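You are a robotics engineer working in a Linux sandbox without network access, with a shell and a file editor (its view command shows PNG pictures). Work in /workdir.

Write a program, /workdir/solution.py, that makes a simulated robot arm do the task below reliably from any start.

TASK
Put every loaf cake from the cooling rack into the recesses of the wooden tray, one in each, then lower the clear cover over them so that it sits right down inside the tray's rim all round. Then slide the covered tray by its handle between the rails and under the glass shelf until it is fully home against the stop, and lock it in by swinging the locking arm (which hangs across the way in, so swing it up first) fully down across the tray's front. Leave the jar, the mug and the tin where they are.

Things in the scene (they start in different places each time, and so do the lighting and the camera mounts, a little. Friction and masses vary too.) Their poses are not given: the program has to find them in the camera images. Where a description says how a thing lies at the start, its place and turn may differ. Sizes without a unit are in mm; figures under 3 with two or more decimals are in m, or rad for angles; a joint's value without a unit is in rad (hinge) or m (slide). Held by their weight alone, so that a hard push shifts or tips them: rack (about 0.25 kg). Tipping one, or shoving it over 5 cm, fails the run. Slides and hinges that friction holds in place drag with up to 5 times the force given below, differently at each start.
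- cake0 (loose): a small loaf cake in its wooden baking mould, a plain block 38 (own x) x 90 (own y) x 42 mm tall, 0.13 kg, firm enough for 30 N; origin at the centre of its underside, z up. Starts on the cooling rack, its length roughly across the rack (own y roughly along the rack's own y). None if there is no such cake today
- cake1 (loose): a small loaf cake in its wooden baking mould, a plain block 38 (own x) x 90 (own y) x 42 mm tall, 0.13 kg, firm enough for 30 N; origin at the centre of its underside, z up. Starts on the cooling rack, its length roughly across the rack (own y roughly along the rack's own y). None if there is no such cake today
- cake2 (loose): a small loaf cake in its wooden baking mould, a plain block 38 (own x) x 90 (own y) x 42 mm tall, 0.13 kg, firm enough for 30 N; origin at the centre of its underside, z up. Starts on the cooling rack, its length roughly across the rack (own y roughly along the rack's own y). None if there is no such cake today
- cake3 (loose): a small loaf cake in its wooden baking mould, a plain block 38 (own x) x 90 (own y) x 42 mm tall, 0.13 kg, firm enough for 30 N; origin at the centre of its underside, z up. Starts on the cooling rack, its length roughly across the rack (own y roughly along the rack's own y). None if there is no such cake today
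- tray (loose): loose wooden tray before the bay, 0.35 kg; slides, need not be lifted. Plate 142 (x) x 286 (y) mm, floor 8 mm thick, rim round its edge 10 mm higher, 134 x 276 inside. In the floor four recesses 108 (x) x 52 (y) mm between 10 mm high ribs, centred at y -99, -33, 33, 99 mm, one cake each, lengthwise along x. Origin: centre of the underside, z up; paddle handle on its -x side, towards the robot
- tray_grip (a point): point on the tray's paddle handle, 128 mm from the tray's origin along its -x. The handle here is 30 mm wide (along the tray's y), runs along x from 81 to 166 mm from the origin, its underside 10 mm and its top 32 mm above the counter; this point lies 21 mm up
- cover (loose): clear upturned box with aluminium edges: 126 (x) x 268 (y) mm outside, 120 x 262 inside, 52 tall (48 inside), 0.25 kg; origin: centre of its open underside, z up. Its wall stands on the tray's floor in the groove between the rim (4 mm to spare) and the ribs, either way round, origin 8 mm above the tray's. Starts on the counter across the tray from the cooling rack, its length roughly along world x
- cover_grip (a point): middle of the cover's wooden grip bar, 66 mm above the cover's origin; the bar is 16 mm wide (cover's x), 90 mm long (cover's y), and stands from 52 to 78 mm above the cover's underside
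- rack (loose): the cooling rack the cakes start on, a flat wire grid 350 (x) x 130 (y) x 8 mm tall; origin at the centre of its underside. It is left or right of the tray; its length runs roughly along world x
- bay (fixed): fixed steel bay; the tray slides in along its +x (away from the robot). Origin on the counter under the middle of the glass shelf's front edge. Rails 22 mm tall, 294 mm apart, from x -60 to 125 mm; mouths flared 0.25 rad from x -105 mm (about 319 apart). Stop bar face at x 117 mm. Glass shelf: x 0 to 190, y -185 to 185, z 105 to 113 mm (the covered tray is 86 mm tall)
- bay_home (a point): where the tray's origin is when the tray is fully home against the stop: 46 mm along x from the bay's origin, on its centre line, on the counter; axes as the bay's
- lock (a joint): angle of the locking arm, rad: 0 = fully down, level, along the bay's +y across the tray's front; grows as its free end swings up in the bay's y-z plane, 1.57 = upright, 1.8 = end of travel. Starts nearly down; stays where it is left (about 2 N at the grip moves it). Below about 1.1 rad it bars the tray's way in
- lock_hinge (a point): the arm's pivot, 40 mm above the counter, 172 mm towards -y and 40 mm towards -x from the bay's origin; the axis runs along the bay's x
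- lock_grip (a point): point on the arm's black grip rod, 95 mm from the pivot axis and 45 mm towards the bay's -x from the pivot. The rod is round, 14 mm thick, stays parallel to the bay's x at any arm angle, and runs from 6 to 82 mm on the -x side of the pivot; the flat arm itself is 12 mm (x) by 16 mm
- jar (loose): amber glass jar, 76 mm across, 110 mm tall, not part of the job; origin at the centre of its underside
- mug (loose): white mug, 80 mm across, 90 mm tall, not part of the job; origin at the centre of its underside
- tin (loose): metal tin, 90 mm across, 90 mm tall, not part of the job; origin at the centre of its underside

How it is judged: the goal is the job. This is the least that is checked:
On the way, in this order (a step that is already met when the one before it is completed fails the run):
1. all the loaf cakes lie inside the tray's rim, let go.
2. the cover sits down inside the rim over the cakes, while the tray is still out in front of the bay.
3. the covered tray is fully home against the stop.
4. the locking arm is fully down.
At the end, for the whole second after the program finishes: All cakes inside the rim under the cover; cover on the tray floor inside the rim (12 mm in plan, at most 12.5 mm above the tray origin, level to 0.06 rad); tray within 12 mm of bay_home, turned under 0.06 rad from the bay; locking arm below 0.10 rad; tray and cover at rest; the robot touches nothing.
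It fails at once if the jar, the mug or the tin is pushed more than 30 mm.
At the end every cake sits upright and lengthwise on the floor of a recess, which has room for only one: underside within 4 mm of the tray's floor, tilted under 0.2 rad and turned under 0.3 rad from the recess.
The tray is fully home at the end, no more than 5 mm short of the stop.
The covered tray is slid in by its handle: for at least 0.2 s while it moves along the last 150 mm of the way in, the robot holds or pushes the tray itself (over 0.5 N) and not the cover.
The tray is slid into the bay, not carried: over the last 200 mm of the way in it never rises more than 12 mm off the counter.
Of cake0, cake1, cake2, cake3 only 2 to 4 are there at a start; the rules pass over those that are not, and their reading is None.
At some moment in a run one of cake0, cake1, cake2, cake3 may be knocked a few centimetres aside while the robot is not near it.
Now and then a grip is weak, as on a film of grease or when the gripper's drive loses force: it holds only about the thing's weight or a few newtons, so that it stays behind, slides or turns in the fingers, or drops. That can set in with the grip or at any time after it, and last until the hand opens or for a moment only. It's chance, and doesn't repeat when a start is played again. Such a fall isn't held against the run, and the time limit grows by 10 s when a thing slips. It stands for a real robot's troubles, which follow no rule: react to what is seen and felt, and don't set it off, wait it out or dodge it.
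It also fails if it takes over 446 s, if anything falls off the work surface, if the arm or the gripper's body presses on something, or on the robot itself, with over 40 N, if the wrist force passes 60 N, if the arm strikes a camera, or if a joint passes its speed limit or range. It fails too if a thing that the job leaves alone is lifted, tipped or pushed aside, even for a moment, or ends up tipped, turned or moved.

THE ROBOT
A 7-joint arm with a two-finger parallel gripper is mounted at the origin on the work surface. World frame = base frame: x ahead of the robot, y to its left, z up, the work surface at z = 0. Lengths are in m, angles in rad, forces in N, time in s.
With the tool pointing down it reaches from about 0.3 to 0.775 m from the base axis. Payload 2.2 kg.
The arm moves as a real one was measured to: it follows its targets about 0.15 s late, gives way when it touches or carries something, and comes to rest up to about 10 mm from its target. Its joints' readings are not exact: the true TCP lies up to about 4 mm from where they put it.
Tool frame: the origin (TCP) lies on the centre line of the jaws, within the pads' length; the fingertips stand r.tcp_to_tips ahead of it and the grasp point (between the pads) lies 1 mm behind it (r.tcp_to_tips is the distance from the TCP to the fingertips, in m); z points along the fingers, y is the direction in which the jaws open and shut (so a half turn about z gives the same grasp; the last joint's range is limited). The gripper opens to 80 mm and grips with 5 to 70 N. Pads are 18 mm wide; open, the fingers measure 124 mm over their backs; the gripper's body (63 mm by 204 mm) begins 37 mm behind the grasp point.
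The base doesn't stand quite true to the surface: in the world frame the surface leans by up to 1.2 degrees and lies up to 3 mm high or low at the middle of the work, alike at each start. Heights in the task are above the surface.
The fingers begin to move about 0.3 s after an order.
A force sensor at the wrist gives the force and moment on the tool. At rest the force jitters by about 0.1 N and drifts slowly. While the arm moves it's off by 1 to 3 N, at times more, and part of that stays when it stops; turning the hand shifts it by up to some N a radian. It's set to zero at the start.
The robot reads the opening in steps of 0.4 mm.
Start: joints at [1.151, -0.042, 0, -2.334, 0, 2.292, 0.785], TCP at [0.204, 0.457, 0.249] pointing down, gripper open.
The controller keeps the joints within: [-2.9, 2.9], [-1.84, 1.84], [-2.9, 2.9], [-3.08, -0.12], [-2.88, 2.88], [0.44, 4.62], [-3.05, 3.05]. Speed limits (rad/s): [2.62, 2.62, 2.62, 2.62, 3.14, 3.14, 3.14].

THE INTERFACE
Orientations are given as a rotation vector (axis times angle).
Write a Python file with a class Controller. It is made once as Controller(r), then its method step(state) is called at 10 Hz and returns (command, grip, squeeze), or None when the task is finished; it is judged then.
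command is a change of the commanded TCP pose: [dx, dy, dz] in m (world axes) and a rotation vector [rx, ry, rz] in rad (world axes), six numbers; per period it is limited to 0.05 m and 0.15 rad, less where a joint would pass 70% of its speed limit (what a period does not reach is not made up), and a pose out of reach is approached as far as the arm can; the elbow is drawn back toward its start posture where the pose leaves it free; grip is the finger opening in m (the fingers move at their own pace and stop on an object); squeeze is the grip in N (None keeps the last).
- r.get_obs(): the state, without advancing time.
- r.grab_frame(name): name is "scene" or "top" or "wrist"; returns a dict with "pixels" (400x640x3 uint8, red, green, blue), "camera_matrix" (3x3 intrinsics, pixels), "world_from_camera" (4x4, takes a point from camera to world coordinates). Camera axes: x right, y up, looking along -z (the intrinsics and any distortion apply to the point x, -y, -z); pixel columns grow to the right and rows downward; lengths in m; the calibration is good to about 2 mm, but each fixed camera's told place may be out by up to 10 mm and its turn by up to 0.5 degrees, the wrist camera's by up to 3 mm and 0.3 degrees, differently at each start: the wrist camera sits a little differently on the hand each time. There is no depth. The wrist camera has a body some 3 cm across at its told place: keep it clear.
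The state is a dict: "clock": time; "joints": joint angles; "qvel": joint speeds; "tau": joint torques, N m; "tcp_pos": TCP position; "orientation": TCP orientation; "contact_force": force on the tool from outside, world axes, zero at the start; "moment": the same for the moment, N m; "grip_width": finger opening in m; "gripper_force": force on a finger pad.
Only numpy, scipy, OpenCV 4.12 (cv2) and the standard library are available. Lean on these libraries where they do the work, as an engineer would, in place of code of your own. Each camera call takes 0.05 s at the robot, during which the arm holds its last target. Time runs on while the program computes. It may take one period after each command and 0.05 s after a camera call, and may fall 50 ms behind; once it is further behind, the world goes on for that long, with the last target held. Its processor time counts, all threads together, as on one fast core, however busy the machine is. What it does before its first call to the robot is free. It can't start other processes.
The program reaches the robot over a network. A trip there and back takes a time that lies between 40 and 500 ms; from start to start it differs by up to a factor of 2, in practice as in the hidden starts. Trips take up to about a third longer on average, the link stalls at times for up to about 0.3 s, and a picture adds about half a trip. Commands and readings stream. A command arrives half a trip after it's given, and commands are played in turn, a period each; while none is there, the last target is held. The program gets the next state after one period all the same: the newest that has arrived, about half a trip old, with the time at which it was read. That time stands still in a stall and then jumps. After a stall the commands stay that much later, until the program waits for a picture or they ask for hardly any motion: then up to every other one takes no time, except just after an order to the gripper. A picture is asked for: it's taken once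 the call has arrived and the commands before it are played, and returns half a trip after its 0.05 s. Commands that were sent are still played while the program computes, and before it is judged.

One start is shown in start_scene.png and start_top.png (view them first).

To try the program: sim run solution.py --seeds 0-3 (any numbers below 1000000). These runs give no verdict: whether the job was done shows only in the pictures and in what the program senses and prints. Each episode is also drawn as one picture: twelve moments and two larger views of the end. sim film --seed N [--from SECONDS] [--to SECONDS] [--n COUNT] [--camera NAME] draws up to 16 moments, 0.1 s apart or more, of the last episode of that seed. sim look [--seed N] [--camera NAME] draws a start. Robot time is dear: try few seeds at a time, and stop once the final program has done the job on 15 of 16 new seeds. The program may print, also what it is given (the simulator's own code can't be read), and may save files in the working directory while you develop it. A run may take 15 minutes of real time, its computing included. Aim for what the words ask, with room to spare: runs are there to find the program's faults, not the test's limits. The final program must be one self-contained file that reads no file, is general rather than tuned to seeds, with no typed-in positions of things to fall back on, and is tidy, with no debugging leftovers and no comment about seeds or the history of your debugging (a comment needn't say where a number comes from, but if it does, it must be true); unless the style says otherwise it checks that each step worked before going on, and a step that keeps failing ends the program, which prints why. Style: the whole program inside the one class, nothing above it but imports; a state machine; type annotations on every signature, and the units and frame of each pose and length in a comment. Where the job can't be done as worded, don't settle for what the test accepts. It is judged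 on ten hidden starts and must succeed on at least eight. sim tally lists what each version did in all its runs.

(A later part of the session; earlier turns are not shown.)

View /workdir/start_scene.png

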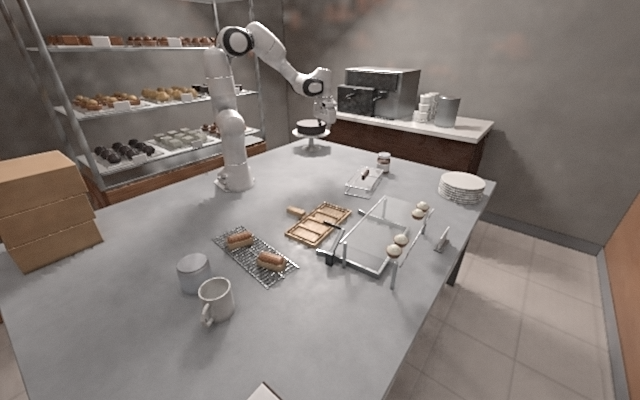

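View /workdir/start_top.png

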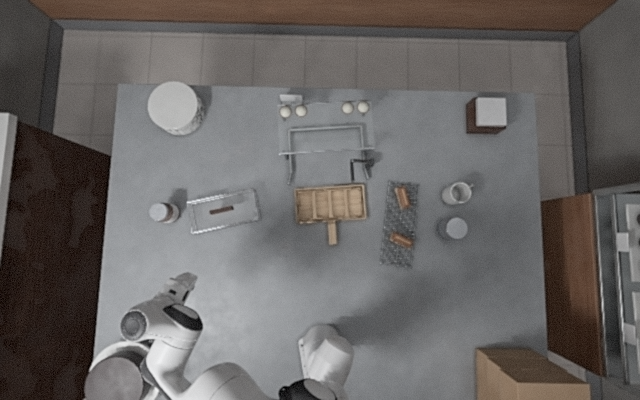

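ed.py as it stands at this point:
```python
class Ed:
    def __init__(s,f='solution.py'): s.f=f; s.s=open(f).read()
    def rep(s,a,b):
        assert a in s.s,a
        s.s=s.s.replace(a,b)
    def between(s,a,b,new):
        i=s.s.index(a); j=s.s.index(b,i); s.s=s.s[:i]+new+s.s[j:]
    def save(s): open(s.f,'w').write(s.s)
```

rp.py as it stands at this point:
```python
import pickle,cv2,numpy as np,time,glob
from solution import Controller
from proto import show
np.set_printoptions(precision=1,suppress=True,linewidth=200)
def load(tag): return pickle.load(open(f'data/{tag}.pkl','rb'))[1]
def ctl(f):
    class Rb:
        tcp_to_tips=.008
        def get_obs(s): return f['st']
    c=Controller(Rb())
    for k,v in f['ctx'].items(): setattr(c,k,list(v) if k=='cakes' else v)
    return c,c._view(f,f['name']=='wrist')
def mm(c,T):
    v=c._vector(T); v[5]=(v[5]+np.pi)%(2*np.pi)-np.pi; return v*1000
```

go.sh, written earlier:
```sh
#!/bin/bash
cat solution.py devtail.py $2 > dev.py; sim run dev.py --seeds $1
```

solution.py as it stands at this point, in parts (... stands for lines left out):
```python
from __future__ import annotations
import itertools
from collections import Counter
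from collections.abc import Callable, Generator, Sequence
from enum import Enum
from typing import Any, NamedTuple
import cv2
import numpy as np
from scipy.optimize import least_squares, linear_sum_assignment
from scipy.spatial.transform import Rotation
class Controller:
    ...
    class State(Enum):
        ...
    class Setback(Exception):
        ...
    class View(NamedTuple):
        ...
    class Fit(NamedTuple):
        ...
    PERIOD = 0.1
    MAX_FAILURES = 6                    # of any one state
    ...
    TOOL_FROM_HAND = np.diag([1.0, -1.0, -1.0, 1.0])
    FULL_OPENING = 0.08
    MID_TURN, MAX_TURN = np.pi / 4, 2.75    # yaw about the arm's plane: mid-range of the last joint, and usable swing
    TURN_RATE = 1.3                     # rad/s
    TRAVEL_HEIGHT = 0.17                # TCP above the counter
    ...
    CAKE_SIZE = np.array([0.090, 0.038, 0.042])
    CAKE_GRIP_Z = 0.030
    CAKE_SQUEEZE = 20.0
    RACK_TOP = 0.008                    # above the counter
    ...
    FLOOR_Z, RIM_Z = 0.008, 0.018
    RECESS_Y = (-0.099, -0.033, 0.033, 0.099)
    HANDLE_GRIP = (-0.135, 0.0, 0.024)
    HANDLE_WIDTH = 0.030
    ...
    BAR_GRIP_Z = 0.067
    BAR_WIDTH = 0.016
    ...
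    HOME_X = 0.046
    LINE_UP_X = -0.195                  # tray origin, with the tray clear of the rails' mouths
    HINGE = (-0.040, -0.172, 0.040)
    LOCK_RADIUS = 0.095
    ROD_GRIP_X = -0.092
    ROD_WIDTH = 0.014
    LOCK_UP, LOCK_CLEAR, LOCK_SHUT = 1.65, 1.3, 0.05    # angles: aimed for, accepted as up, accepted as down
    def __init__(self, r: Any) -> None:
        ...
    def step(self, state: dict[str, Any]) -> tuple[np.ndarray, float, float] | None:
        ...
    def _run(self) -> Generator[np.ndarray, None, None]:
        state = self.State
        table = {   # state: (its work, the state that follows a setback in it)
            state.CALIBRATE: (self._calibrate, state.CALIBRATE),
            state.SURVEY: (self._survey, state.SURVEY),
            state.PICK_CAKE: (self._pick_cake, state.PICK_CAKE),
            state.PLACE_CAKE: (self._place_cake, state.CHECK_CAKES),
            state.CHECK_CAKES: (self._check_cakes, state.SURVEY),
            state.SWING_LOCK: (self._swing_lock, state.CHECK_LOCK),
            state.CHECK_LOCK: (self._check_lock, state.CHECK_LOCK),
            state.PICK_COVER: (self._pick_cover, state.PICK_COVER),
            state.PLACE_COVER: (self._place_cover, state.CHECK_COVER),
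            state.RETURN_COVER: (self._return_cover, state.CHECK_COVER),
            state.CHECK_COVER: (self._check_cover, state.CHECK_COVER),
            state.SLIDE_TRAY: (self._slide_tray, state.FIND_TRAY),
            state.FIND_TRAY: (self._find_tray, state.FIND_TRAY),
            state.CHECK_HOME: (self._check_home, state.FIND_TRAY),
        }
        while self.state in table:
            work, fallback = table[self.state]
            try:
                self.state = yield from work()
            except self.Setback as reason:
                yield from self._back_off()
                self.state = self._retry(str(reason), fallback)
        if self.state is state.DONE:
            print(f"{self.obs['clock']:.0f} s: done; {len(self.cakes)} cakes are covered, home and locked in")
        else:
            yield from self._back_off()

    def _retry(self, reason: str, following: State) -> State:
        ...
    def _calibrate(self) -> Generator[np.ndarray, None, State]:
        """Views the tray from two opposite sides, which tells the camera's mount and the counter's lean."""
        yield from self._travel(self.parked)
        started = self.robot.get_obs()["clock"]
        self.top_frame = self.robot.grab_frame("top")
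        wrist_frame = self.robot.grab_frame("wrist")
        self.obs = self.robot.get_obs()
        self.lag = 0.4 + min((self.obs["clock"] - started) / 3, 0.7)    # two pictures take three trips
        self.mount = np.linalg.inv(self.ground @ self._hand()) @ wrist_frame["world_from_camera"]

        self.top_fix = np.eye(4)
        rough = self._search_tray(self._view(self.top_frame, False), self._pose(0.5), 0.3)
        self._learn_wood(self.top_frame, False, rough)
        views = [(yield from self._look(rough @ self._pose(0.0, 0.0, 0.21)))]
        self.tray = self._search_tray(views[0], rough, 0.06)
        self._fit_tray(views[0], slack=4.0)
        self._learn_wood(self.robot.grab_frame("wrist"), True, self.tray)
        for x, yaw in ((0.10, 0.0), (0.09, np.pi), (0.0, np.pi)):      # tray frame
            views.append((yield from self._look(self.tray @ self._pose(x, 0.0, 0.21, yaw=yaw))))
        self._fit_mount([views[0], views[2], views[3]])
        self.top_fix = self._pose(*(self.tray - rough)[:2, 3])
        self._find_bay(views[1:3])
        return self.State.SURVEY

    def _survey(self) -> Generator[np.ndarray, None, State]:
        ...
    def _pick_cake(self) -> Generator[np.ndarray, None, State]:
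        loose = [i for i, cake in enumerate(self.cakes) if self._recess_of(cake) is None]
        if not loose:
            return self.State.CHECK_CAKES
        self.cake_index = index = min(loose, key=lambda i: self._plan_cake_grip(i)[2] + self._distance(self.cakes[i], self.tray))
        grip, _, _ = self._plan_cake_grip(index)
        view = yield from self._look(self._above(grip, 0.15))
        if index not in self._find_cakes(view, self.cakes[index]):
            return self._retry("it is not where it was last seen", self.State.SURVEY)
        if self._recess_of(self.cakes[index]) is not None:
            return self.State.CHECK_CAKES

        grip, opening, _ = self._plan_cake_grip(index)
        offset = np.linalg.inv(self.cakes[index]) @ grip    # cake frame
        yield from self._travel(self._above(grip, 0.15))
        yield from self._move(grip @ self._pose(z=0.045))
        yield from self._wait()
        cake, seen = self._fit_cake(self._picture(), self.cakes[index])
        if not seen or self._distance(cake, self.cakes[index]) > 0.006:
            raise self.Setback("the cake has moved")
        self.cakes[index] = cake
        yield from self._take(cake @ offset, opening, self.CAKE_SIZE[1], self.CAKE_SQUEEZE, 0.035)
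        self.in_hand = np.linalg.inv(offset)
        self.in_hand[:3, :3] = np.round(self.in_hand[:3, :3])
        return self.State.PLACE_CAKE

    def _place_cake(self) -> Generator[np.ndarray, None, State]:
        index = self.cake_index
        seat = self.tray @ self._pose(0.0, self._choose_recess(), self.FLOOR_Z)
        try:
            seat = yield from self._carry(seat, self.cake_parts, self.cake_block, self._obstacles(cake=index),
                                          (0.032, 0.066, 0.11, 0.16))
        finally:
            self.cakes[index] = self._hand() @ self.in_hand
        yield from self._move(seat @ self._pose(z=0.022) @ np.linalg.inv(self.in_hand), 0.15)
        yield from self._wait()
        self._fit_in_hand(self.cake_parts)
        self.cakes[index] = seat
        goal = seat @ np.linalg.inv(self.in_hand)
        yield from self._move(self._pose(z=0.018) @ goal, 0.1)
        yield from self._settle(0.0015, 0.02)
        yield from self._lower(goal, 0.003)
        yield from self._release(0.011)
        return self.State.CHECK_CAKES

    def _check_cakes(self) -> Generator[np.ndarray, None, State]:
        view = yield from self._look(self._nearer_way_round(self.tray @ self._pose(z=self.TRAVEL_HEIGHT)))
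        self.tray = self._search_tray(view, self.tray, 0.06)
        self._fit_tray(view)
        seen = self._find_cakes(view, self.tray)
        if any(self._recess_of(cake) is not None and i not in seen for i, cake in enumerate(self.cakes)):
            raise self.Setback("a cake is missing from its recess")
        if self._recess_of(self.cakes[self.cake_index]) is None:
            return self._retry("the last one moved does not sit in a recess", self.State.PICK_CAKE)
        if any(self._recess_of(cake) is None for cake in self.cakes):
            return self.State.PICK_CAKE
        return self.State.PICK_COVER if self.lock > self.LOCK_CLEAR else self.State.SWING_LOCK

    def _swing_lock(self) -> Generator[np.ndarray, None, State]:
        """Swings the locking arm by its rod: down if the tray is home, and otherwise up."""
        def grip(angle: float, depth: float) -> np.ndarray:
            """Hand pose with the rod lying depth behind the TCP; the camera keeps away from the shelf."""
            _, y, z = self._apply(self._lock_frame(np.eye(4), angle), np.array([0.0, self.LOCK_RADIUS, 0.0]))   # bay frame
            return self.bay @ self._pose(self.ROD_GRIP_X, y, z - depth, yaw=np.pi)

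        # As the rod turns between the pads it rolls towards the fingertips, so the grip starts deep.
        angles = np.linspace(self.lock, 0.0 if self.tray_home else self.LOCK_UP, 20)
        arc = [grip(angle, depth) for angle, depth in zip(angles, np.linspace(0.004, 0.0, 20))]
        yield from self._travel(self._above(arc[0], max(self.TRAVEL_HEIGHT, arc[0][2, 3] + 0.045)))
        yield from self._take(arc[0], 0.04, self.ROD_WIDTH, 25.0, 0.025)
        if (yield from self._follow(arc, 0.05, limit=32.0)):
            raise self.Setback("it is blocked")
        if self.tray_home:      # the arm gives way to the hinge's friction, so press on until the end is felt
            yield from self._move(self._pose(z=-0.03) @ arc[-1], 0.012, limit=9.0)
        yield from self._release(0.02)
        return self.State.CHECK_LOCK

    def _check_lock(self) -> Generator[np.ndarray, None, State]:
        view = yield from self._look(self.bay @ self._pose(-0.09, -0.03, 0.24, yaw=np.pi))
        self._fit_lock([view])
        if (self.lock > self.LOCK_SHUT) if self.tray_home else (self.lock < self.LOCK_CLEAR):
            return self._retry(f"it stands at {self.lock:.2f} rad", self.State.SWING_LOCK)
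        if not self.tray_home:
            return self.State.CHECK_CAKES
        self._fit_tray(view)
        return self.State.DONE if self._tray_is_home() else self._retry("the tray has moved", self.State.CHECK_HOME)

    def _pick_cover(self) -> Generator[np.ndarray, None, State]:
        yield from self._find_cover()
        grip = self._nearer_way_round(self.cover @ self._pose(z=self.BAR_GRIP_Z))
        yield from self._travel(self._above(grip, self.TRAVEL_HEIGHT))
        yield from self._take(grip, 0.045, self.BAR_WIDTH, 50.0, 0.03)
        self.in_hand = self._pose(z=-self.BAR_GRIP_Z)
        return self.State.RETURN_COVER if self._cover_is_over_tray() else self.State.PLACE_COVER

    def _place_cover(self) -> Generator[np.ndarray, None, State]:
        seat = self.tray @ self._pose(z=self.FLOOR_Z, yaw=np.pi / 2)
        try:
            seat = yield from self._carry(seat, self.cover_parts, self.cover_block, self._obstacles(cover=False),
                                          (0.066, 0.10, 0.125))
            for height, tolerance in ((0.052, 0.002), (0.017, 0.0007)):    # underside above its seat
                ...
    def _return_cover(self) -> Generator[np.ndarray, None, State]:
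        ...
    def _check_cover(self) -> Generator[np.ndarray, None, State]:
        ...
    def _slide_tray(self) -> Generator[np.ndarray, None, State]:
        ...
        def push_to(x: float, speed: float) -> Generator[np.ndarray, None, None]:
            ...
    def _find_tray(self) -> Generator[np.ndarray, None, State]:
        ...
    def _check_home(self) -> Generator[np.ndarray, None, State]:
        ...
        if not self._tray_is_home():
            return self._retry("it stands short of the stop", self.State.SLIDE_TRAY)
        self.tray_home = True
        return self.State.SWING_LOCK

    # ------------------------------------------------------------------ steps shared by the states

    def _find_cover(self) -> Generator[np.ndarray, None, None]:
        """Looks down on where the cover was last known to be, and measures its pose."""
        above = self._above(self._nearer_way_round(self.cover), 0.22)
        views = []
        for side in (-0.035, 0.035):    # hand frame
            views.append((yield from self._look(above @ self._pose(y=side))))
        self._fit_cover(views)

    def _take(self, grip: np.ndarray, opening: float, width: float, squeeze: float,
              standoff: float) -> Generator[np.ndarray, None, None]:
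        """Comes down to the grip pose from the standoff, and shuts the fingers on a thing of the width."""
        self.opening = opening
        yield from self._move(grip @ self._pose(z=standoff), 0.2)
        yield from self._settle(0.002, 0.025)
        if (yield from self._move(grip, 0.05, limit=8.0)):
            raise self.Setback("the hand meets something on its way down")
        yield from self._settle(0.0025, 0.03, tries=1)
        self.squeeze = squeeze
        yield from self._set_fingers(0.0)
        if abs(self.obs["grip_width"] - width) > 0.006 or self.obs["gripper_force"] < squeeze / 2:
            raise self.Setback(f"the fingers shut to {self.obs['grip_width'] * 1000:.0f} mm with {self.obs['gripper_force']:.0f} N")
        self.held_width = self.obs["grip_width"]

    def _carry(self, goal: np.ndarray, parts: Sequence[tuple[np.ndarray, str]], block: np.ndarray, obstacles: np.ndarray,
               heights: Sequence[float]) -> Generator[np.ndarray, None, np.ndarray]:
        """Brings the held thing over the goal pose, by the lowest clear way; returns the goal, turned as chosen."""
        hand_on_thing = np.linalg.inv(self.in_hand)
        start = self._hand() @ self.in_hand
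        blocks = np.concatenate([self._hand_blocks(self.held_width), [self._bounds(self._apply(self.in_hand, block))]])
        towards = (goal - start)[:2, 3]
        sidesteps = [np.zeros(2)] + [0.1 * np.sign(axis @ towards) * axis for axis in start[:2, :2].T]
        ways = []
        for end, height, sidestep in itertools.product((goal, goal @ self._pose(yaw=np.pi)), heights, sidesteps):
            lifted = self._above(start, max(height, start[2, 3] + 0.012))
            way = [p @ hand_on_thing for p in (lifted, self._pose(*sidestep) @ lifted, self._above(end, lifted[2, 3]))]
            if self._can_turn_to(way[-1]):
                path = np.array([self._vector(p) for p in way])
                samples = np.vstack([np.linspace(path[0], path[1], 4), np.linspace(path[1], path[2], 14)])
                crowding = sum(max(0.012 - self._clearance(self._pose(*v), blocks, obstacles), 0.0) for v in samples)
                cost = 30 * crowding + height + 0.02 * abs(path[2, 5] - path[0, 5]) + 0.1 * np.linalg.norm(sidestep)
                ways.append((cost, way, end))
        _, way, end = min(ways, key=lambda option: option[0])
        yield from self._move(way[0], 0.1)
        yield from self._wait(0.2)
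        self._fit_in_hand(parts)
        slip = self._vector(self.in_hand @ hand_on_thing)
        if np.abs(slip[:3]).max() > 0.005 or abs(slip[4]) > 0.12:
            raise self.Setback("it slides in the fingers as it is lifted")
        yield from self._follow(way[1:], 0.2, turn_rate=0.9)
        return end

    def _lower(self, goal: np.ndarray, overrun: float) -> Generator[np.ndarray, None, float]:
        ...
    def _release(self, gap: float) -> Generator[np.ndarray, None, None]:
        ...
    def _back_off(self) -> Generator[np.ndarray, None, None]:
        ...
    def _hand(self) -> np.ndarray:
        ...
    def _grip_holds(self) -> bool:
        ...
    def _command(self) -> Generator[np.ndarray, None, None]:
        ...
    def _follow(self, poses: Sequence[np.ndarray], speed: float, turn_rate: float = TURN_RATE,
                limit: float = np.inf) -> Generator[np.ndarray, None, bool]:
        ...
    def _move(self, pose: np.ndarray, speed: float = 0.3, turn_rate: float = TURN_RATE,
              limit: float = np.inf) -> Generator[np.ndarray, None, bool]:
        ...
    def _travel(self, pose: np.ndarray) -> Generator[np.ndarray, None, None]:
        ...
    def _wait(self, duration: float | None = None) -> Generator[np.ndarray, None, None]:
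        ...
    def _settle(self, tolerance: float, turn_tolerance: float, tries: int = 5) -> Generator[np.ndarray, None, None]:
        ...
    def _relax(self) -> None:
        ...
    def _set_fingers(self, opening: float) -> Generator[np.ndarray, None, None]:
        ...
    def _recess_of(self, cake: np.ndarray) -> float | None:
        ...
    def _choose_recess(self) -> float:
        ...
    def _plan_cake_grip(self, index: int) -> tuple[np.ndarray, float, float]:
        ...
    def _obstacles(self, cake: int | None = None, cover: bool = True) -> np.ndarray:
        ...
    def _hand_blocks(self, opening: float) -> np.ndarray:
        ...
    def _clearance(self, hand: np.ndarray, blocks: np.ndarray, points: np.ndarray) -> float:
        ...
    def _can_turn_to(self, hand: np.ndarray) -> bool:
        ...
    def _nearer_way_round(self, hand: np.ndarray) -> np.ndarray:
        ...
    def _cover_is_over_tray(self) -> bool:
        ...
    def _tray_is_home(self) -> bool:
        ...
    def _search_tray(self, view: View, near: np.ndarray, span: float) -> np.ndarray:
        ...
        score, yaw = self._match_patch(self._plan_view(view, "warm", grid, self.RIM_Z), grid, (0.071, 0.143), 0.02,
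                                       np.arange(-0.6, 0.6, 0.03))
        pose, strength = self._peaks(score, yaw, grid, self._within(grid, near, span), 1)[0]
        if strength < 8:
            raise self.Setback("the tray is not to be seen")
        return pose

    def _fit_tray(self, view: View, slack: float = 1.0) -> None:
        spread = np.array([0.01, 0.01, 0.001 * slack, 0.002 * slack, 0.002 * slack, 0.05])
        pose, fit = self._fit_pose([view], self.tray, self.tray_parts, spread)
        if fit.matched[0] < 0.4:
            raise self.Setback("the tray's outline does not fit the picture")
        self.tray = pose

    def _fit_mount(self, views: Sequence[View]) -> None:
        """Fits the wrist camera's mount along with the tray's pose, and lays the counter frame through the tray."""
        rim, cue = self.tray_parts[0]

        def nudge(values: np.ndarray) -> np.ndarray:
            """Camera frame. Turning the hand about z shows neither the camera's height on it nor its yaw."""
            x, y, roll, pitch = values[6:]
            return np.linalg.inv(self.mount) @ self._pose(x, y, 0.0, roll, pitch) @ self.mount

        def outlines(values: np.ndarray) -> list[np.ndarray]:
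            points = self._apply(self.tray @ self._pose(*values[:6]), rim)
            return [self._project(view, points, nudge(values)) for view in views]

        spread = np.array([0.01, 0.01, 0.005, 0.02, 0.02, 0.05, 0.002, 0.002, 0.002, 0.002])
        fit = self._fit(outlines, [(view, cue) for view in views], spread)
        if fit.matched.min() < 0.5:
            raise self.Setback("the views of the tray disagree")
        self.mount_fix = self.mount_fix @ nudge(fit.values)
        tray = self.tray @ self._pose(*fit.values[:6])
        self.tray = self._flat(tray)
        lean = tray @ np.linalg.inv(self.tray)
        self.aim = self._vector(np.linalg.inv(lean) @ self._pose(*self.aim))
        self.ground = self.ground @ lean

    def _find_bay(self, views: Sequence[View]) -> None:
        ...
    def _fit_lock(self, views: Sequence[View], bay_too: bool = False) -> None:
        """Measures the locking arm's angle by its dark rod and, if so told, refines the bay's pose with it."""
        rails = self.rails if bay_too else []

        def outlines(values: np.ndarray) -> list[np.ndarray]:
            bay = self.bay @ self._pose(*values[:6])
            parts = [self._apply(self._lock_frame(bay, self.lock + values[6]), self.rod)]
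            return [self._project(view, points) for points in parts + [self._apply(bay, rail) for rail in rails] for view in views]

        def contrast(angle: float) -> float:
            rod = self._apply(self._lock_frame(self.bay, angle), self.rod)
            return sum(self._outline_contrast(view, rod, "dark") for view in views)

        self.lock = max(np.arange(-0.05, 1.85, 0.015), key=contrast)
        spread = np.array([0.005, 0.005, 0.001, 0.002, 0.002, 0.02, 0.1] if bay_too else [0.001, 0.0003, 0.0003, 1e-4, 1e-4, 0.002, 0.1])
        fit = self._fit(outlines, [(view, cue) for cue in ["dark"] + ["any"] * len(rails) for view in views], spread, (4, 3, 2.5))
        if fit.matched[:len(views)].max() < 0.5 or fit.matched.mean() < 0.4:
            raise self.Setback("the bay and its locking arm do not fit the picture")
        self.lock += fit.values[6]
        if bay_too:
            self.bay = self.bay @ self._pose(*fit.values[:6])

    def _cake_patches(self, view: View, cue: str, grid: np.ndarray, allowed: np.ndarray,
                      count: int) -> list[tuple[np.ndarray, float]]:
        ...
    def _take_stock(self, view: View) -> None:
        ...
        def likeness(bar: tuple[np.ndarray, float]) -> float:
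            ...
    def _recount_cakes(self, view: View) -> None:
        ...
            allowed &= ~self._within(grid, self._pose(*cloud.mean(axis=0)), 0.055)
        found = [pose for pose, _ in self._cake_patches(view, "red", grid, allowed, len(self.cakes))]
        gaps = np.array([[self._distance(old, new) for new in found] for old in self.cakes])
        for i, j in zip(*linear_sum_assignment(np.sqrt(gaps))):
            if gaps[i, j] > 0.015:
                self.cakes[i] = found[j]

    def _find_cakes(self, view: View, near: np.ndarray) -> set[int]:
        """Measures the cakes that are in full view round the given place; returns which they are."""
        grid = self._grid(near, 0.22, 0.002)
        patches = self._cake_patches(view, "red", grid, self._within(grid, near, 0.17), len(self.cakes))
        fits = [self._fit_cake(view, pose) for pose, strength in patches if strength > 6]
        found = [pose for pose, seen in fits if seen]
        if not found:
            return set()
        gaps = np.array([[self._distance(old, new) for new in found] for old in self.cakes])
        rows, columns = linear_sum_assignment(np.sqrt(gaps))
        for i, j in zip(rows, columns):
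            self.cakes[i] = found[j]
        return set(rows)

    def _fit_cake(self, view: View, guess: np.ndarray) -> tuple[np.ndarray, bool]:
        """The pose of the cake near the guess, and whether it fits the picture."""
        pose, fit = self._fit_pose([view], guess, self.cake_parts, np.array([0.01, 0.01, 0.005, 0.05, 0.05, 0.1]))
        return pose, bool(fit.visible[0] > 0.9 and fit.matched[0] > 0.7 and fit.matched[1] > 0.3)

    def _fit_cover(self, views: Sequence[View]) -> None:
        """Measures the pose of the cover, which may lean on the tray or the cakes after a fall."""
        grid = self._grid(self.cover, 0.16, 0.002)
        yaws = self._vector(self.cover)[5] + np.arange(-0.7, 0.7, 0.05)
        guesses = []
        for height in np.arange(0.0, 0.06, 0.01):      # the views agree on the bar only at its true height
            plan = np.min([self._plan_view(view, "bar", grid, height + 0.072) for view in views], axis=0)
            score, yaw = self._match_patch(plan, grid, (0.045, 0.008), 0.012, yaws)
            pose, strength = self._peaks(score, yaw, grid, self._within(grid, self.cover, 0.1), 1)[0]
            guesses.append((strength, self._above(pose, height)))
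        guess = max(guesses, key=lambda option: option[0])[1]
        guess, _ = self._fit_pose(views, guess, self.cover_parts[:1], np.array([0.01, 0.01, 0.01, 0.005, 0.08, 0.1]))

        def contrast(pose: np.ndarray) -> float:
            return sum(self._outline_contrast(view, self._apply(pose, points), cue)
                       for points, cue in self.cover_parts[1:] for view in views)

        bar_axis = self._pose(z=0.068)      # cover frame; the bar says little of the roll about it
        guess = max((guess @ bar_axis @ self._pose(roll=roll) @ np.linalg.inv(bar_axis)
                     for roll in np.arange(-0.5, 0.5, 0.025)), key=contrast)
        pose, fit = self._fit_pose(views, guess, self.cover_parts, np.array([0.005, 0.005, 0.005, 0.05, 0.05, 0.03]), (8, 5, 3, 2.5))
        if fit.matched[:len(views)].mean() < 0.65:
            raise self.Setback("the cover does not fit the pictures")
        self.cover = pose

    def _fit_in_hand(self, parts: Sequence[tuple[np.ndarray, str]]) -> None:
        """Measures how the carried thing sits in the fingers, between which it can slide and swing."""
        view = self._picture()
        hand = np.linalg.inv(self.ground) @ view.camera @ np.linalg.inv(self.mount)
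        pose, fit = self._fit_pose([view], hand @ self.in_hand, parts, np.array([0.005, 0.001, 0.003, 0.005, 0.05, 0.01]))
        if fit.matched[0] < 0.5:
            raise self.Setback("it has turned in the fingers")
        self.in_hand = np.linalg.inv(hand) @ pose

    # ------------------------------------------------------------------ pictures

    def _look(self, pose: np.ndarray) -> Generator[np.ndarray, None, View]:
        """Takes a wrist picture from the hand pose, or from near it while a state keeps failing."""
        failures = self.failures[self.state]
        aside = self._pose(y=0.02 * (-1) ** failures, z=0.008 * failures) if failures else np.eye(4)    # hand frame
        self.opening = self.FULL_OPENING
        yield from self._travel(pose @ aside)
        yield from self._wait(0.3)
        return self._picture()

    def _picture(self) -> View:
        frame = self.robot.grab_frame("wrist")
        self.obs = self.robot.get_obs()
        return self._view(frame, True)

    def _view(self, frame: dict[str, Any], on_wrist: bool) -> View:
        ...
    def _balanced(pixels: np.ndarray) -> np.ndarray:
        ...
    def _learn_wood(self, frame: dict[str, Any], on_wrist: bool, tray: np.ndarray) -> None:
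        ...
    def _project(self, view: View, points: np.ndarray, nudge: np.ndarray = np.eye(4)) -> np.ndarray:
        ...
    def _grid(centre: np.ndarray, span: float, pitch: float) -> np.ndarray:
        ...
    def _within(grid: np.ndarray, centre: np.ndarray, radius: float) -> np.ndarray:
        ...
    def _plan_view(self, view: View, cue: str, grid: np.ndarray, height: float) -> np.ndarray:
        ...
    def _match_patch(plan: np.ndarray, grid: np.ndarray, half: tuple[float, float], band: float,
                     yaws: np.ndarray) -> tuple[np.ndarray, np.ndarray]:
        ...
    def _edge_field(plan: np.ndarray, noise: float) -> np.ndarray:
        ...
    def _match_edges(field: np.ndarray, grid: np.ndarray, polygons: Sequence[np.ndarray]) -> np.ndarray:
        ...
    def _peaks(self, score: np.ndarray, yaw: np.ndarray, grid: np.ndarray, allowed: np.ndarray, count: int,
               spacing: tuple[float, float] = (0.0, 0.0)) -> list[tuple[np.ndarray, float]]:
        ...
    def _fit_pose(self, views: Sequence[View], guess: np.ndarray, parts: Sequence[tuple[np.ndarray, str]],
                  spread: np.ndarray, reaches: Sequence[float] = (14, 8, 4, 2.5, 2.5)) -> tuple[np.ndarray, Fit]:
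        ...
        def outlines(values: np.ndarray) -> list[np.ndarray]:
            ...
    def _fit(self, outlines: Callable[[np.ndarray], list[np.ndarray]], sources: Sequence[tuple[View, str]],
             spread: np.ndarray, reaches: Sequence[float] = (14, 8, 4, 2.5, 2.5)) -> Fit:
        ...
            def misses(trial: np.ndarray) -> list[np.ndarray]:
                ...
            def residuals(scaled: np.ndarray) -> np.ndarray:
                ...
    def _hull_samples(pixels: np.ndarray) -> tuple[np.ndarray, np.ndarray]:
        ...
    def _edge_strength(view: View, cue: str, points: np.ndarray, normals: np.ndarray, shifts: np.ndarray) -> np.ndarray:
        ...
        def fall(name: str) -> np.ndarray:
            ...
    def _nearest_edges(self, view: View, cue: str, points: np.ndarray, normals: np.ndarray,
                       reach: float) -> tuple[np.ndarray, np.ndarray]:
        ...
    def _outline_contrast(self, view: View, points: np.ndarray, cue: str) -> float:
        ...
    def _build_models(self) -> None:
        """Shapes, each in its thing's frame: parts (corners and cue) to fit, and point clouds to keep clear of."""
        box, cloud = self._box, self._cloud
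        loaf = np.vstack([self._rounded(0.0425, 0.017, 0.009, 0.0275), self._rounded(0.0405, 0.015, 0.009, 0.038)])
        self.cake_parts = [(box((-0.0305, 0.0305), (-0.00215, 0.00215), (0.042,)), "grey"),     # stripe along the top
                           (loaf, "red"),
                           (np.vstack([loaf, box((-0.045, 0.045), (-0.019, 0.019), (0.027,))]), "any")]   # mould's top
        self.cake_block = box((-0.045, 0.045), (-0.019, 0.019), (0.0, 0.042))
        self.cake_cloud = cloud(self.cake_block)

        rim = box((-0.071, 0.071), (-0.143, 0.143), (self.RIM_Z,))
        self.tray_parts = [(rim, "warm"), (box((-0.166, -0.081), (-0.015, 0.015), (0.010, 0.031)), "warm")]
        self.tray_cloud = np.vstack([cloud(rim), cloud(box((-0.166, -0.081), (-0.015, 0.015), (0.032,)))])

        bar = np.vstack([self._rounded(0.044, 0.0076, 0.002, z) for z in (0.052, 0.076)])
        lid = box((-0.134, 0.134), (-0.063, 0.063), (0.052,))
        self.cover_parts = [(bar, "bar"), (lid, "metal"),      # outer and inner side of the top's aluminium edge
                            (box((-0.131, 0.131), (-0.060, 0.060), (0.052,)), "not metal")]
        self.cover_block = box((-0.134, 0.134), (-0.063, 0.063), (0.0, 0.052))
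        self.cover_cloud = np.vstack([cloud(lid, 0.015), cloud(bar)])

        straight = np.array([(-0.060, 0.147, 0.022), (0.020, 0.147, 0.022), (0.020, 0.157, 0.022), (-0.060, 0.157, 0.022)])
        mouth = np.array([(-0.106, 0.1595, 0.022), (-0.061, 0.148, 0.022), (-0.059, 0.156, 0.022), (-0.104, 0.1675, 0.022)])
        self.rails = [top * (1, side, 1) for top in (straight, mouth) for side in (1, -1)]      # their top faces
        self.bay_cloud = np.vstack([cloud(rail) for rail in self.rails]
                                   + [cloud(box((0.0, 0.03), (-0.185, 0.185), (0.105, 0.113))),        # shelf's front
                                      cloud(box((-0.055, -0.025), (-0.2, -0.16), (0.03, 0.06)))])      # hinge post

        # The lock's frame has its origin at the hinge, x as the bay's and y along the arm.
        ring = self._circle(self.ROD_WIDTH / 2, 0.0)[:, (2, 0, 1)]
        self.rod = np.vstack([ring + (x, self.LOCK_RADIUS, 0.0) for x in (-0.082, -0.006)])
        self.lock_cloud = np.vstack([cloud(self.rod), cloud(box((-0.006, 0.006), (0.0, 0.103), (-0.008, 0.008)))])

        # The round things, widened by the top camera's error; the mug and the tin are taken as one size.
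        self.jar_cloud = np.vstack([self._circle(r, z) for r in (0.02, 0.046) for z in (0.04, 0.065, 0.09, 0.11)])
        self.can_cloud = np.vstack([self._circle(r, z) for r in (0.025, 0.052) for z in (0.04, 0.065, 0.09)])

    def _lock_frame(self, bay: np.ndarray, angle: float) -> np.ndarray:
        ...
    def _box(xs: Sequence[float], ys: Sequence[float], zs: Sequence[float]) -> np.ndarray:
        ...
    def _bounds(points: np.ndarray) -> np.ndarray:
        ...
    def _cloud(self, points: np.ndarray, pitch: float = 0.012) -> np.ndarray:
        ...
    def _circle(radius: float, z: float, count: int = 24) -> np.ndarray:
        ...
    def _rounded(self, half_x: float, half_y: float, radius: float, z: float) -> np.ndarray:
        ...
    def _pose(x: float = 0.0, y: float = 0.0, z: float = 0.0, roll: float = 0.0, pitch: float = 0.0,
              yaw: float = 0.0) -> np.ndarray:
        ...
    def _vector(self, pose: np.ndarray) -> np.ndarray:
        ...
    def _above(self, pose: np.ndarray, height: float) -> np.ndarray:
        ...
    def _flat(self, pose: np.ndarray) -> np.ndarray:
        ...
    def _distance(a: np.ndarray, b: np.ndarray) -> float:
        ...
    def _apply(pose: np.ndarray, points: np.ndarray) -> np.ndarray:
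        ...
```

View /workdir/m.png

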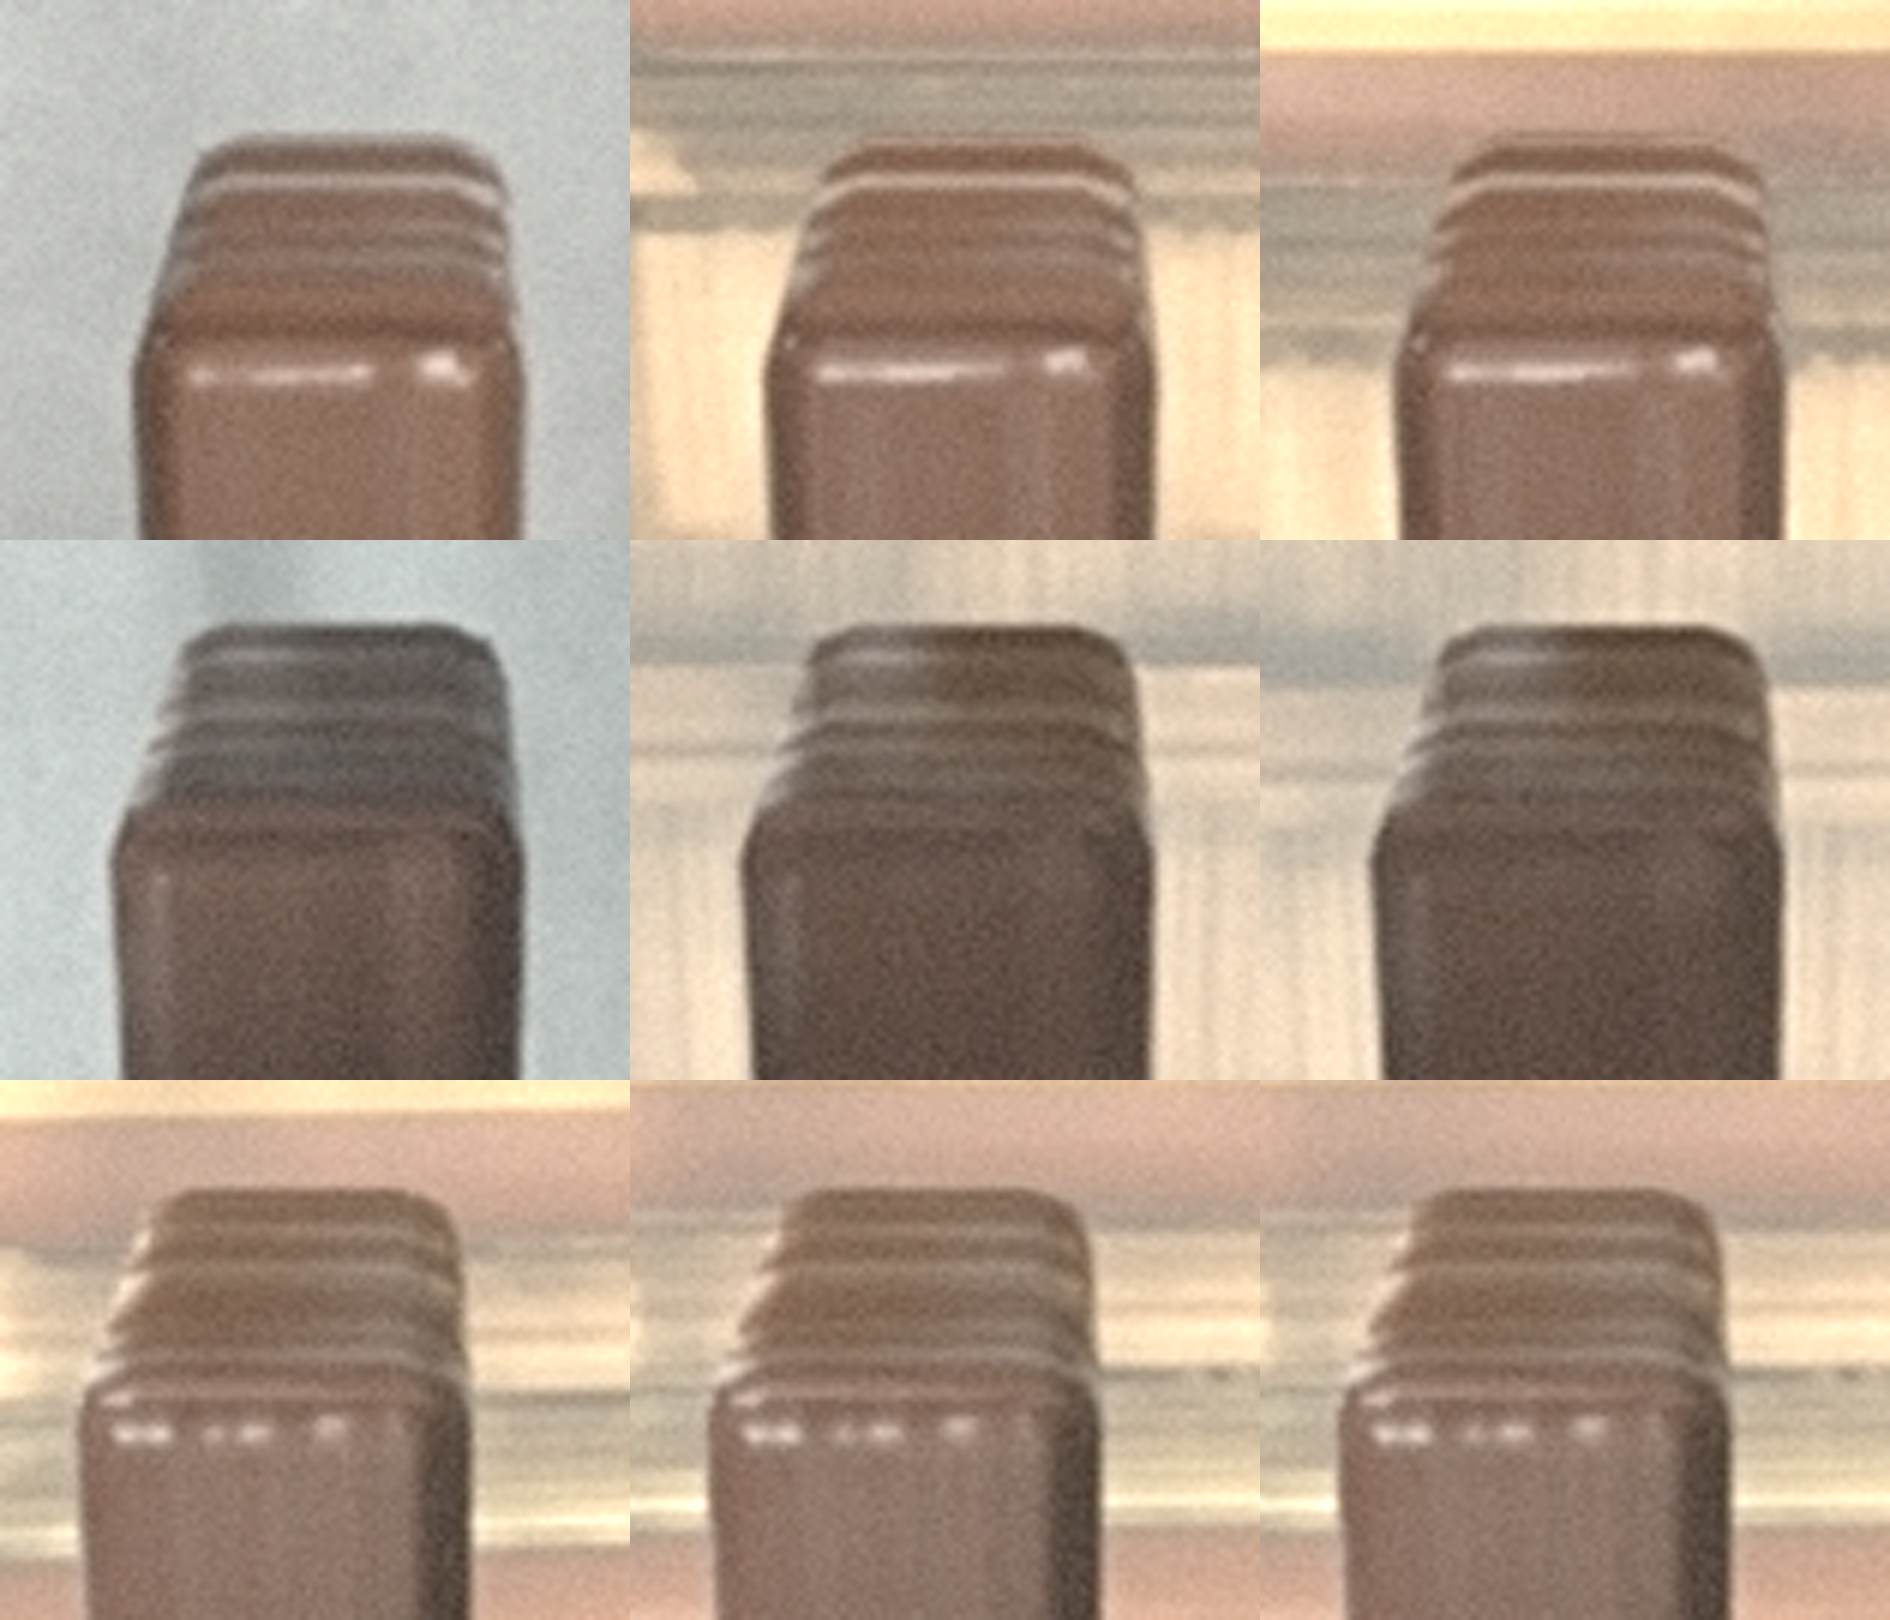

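```bash
cd /workdir; python3 - <<'E'
from ed import *
e=Ed()
e.between("        loaf = np.vstack","        self.cake_block",'''        loaf = np.vstack([self._rounded(0.0424, 0.0172, 0.0114, 0.0266), self._rounded(0.0405, 0.0152, 0.0098, 0.0374)])
        mould = box((-0.045, 0.045), (-0.019, 0.019), (0.0, 0.0262))
        self.cake_parts = [(box((-0.0307, 0.0307), (-0.0021, 0.0021), (0.042,)), "grey"),       # stripe along the top
                           (loaf, "red"), (np.vstack([loaf, mould[1::2]]), "any")]              # a recess hides the mould's foot
        self.held_cake_parts = self.cake_parts + [(np.vstack([loaf, mould]), "any")]
''')
e.rep("self._carry(seat, self.cake_parts,","self._carry(seat, self.held_cake_parts,")
e.rep("self._fit_in_hand(self.cake_parts)","self._fit_in_hand(self.held_cake_parts)")
e.between("        pose, fit = self._fit_pose([view], hand @ self.in_hand","    # ------------------------------------------------------------------ pictures",'''        parts = [(self._apply(self.in_hand, points), cue) for points, cue in parts]     # hand frame
        pose, fit = self._fit_pose([view], hand, parts, np.array([0.0002, 0.001, 0.003, 0.005, 0.05, 0.01]))
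        if fit.matched[:2].mean() < 0.5:
            raise self.Setback("it has turned in the fingers")
        self.in_hand = np.linalg.inv(hand) @ pose @ self.in_hand

''')
e.rep("between which it can slide and swing","between which it can slide down and swing")
e.rep('''        self.in_hand = np.linalg.inv(offset)
        self.in_hand[:3, :3] = np.round(self.in_hand[:3, :3])
''','''        self._note_in_hand(cake)
''')
e.rep('''        self.in_hand = self._pose(z=-self.BAR_GRIP_Z)
''','''        self._note_in_hand(self.cover)
''')
e.rep('''    def _carry(self''','''    def _note_in_hand(self, thing: np.ndarray) -> None:
        """Notes how a thing just gripped at this pose sits in the hand; the jaws have centred and squared it."""
        x, _, z, _, _, _ = self._vector(np.linalg.inv(self._hand()) @ thing)
        along = (np.linalg.inv(self._hand()) @ thing)[:3, 0]     # its length, hand frame
        self.in_hand = self._pose(x, 0.0, z, pitch=-np.arcsin(along[2]), yaw=0.0 if along[0] > 0 else np.pi)

    def _carry(self''')
# two views
e.between("    def _find_cover","    def _take(",'''    def _find_cover(self) -> Generator[np.ndarray, None, None]:
        """Looks down on where the cover was last known to be, and measures its pose."""
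        self._fit_cover((yield from self._look_twice(self._above(self._nearer_way_round(self.cover), 0.22), 0.035)))

''')
e.rep('''    def _picture(self)''','''    def _look_twice(self, pose: np.ndarray, side: float) -> Generator[np.ndarray, None, list[View]]:
        """Takes a wrist picture from so far to either side of the hand pose, the nearer first."""
        stands = sorted((pose @ self._pose(y=y) for y in (-side, side)), key=lambda p: self._distance(p, self._pose(*self.aim)))
        return [(yield from self._look(stands[0])), (yield from self._look(stands[1]))]

    def _picture(self)''')
e.rep('''        view = yield from self._look(self._above(grip, 0.15))
        if index not in self._find_cakes(view, self.cakes[index]):''','''        views = yield from self._look_twice(self._above(grip, self.TRAVEL_HEIGHT), 0.03)
        if index not in self._find_cakes(views, self.cakes[index]):''')
e.rep("self._travel(self._above(grip, 0.15))","self._travel(self._above(grip, self.TRAVEL_HEIGHT))")
e.rep("self._fit_cake(self._picture(), self.cakes[index])","self._fit_cake([self._picture()], self.cakes[index])")
e.rep('''        self.cakes[index] = cake
        yield from self._take(cake @ offset, opening, self.CAKE_SIZE[1], self.CAKE_SQUEEZE, 0.035)
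        self._note_in_hand(cake)''','''        yield from self._take(grip, opening, self.CAKE_SIZE[1], self.CAKE_SQUEEZE, 0.035)
        self._note_in_hand(self.cakes[index])''')
e.rep('''        offset = np.linalg.inv(self.cakes[index]) @ grip    # cake frame
''','')
e.rep('''        yield from self._move(grip @ self._pose(z=0.045))
        yield from self._wait()
''','''        yield from self._move(grip @ self._pose(z=0.045))
        yield from self._wait(0.3)
''')
e.rep('''        view = yield from self._look(self._nearer_way_round(self.tray @ self._pose(z=self.TRAVEL_HEIGHT)))
        self.tray = self._search_tray(view, self.tray, 0.06)
        self._fit_tray(view)
        seen = self._find_cakes(view, self.tray)''','''        views = yield from self._look_twice(self._nearer_way_round(self.tray @ self._pose(z=0.18)), 0.035)
        self.tray = self._search_tray(views[0], self.tray, 0.06)
        self._fit_tray(views)
        seen = self._find_cakes(views, self.tray)''')
e.rep("self._fit_tray(views[0], slack=4.0)","self._fit_tray(views[:1], lean=0.01)")
e.rep('''        view = yield from self._look(self.bay @ self._pose(-0.09, -0.03, 0.24, yaw=np.pi))
        self._fit_lock([view])''','''        views = yield from self._look_twice(self.bay @ self._pose(-0.08, -0.01, 0.24, yaw=np.pi), 0.06)
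        self._fit_lock(views)''')
e.rep('''        self._fit_tray(view)
        return self.State.DONE''','''        self._fit_tray(views)
        return self.State.DONE''')
e.rep("        self._fit_tray(view)\n","        self._fit_tray([view])\n")
e.between("    def _fit_tray","    def _fit_mount",'''    def _fit_tray(self, views: Sequence[View], lean: float = 1e-5) -> None:
        """Measures the tray's pose; lean is how far the counter may yet be from level."""
        spread = np.array([0.01, 0.01, 0.0003 + lean / 2, lean, lean, 0.05])
        pose, fit = self._fit_pose(views, self._flat(self.tray), self.tray_parts, spread)
        if fit.matched[:len(views)].mean() < 0.4:
            raise self.Setback("the tray's outline does not fit the picture")
        self.tray = pose

''')
e.rep("[0.005, 0.005, 0.001, 0.002, 0.002, 0.02, 0.1] if bay_too else [0.001, 0.0003, 0.0003, 1e-4, 1e-4, 0.002, 0.1]","[0.005, 0.005, 0.0003, 1e-5, 1e-5, 0.02, 0.1] if bay_too else [0.001, 0.0005, 1e-5, 1e-5, 1e-5, 0.002, 0.1]")
e.rep('''    def _find_cakes(self, view: View,''','''    def _find_cakes(self, views: Sequence[View],''')
e.rep('''self._cake_patches(view, "red", grid, self._within''','''self._cake_patches(views[0], "red", grid, self._within''')
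e.rep("self._fit_cake(view, pose)","self._fit_cake(views, pose)")
e.between("    def _fit_cake(","    def _fit_cover",'''    def _fit_cake(self, views: Sequence[View], guess: np.ndarray) -> tuple[np.ndarray, bool]:
        """The pose of the cake near the guess, and whether it fits the pictures."""
        pose, fit = self._fit_pose(views, guess, self.cake_parts, np.array([0.01, 0.01, 0.005, 0.05, 0.05, 0.1]))
        stripe, loaf, _ = fit.matched.reshape(-1, len(views)).mean(axis=1)
        return pose, bool(fit.visible[:len(views)].min() > 0.9 and stripe > 0.7 and loaf > 0.3)

''')
e.rep("self._pose(z=-0.03) @ arc[-1]","self._pose(z=-0.04) @ arc[-1]")
e.save()
E
cat > t9.py <<'E'
from rp import *
import sys
for tag in sys.argv[1:]:
 F=load(tag)
 for i,f in enumerate(F):
  if f.get('cur') in('_place_cover','_place_cake'):
        c,v=ctl(f); cov=f['cur']=='_place_cover'
        c.in_hand=c._pose(z=-.067 if cov else -.03); c._picture=lambda:v; c._fit_in_hand(c.cover_parts if cov else c.held_cake_parts); print(tag,i,mm(c,c.in_hand))
E
python3 t9.py 069797 557126 256475; ./go.sh 43,7,9,23
```

```text
069797 9 [  0.1  -0.2 -28.9  -2.2  16.8  -1.6]
069797 13 [  0.2  -0.3 -28.1   0.4  -3.7   2.3]
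069797 17 [  0.4  -0.1 -30.3   1.1   5.2  -3. ]
069797 21 [ -0.1   0.  -29.6   3.8  -0.1   0.2]
069797 26 [  0.8  -0.3 -67.3   0.   -7.1   1.1]
069797 27 [  0.7  -0.3 -67.3  -0.1  -7.    1. ]
557126 9 [ -0.8   0.2 -29.4  -0.3  21.2  -0.4]
557126 10 [ -0.7   0.3 -29.3  10.   14.6  -3.3]
557126 16 [  0.7   0.  -29.8  -1.3 -11.5  -0.3]
557126 17 [  0.9   0.2 -29.9   2.9 -18.6  -4.1]
557126 21 [  1.6   0.8 -33.2   8.4 -28.4   3.6]
557126 22 [  0.7  -0.5 -33.8 -20.1   2.9  -0.8]
557126 28 [ -0.6   0.1 -66.9  -3.1   7.5  -2.4]
557126 29 [ -0.8   0.1 -66.8  -2.    8.5  -1.3]
557126 30 [ -0.8   0.1 -66.8  -2.6   8.2  -1.4]
256475 9 [  0.2  -0.1 -29.3   7.2  -2.4   0.1]
256475 10 [  0.3  -0.1 -29.2  -0.2  -8.5  -2.8]
256475 14 [  0.1  -0.2 -29.8  -1.9  -0.5   2.7]
256475 15 [  0.   -0.3 -30.6  -3.4  -7.6   3.3]
256475 21 [  0.5  -0.  -66.7   4.2  -1.6  -0.4]
256475 22 [  0.4  -0.2 -66.5   1.6  -0.1   1.6]
256475 23 [  0.4  -0.2 -66.5   1.6   0.    1.3]
seed 43: ran (192.95 s, 6.67 s of it while the program computed)
  peaks (forces smoothed over 0.04 s; joint_speed as a share of its limit): {'wrist_N': 27.58, 'joint_speed': 0.47}
  printed:
    110 s: trouble trying to put a cake into a recess: it has turned in the fingers
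    115 s: trouble trying to check the cakes: the last one moved does not sit in a recess
    129 s: trouble trying to pick up a cake: the hand meets something on its way down
    140 s: trouble trying to pick up a cake: the hand meets something on its way down
    153 s: trouble trying to pick up a cake: the hand meets something on its way down
    165 s: trouble trying to pick up a cake: the hand meets something on its way down
    178 s: trouble trying to pick up a cake: the hand meets something on its way down
    190 s: trouble trying to pick up a cake: the hand meets something on its way down
    Giving up after 6 failures to pick up a cake: the hand meets something on its way down
    TAG 656718 cakes [  23.4 -492.   106.9  -45.2  -29.4 1056.9] [ -3.4  99.4   7.8 -11.9  19.3   7.4] [-1.8 33.1  9.5 11.4  0.2 -3.1] cover None tray [-197.5   -6.7   -0.4   -0.    -0.   -33.5] lock 0.512
seed 7: ran (152.67 s, 6.2 s of it while the program computed)
  peaks (forces smoothed over 0.04 s; joint_speed as a share of its limit): {'wrist_N': 17.3, 'joint_speed': 0.49}
  printed:
    92 s: trouble trying to pick up a cake: the hand meets something on its way down
    104 s: trouble trying to pick up a cake: the hand meets something on its way down
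    116 s: trouble trying to pick up a cake: the hand meets something on its way down
    127 s: trouble trying to pick up a cake: the hand meets something on its way down
    138 s: trouble trying to pick up a cake: the hand meets something on its way down
    150 s: trouble trying to pick up a cake: the hand meets something on its way down
    Giving up after 6 failures to pick up a cake: the hand meets something on its way down
    TAG 658341 cakes [-110.   334.6    8.1   -0.    -0.  1198.7] [ -1.1 -33.5   8.9 -18.2  37.7   1.6] [  -8.  -100.3    8.7  -87.6   48.9  -32.8] [-182.   346.7    8.1   -0.    -0.  1278.7] cover None tray [-202.3    9.2   -0.6    0.     0.    45.4] lock 0.336
seed 9: ran (242.02 s, 9.52 s of it while the program computed)
  peaks (forces smoothed over 0.04 s; joint_speed as a share of its limit): {'wrist_N': 18.65, 'joint_speed': 0.57}
  printed:
    156 s: trouble trying to check the locking arm: the bay and its locking arm do not fit the picture
    160 s: trouble trying to check the locking arm: the bay and its locking arm do not fit the picture
    240 s: done; 4 cakes are covered, home and locked in
    TAG 563096 cakes [ -0.9 -98.3   8.1 -12.  -29.1  11.2] [ -1.1 -31.8   9.2 -10.4 -40.3  -2.9] [ -4.1  98.8   8.9  -7.7 -15.5  -5.4] [ -5.6  34.    8.2  -7.  -10.1  -3.3] cover [  -0.2    0.7    7.9   -1.9   -2.7 1572. ] tray [46.1 -2.4 -0.3 -0.  -0.   2.3] lock -0.021
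seed 23: ran (263.66 s, 11.37 s of it while the program computed)
  peaks (forces smoothed over 0.04 s; joint_speed as a share of its limit): {'wrist_N': 23.4, 'joint_speed': 0.55}
  printed:
    157 s: trouble trying to check the locking arm: the bay and its locking arm do not fit the picture
    161 s: trouble trying to check the locking arm: the bay and its locking arm do not fit the picture
    168 s: trouble trying to check the cakes: the last one moved does not sit in a recess
    172 s: trouble trying to pick up a cake: it is not where it was last seen
    262 s: done; 4 cakes are covered, home and locked in
    TAG 485152 cakes [   -5.9   -32.9     9.1    -4.9     3.4 -3136.5] [   -1.4    98.5     8.7   -14.1   -17.  -3130.5] [   -3.6    32.4     7.8    -9.6   -16.2 -3131.6] [  -4.3  -98.8    8.5    8.6  -10.6 3138.4] cover [  -0.7    0.1    8.2   -3.3    1.9 1566.2] tray [46.8  0.8  0.4 -0.  -0.  16.6] lock -0.013
seed 7 drawn, picture: /workdir/pics/film_9_7.png
seed 9 drawn, picture: /workdir/pics/film_9_9.png
seed 23 drawn, picture: /workdir/pics/film_9_23.png
seed 43 drawn, picture: /workdir/pics/film_9_43.png
4 run
```

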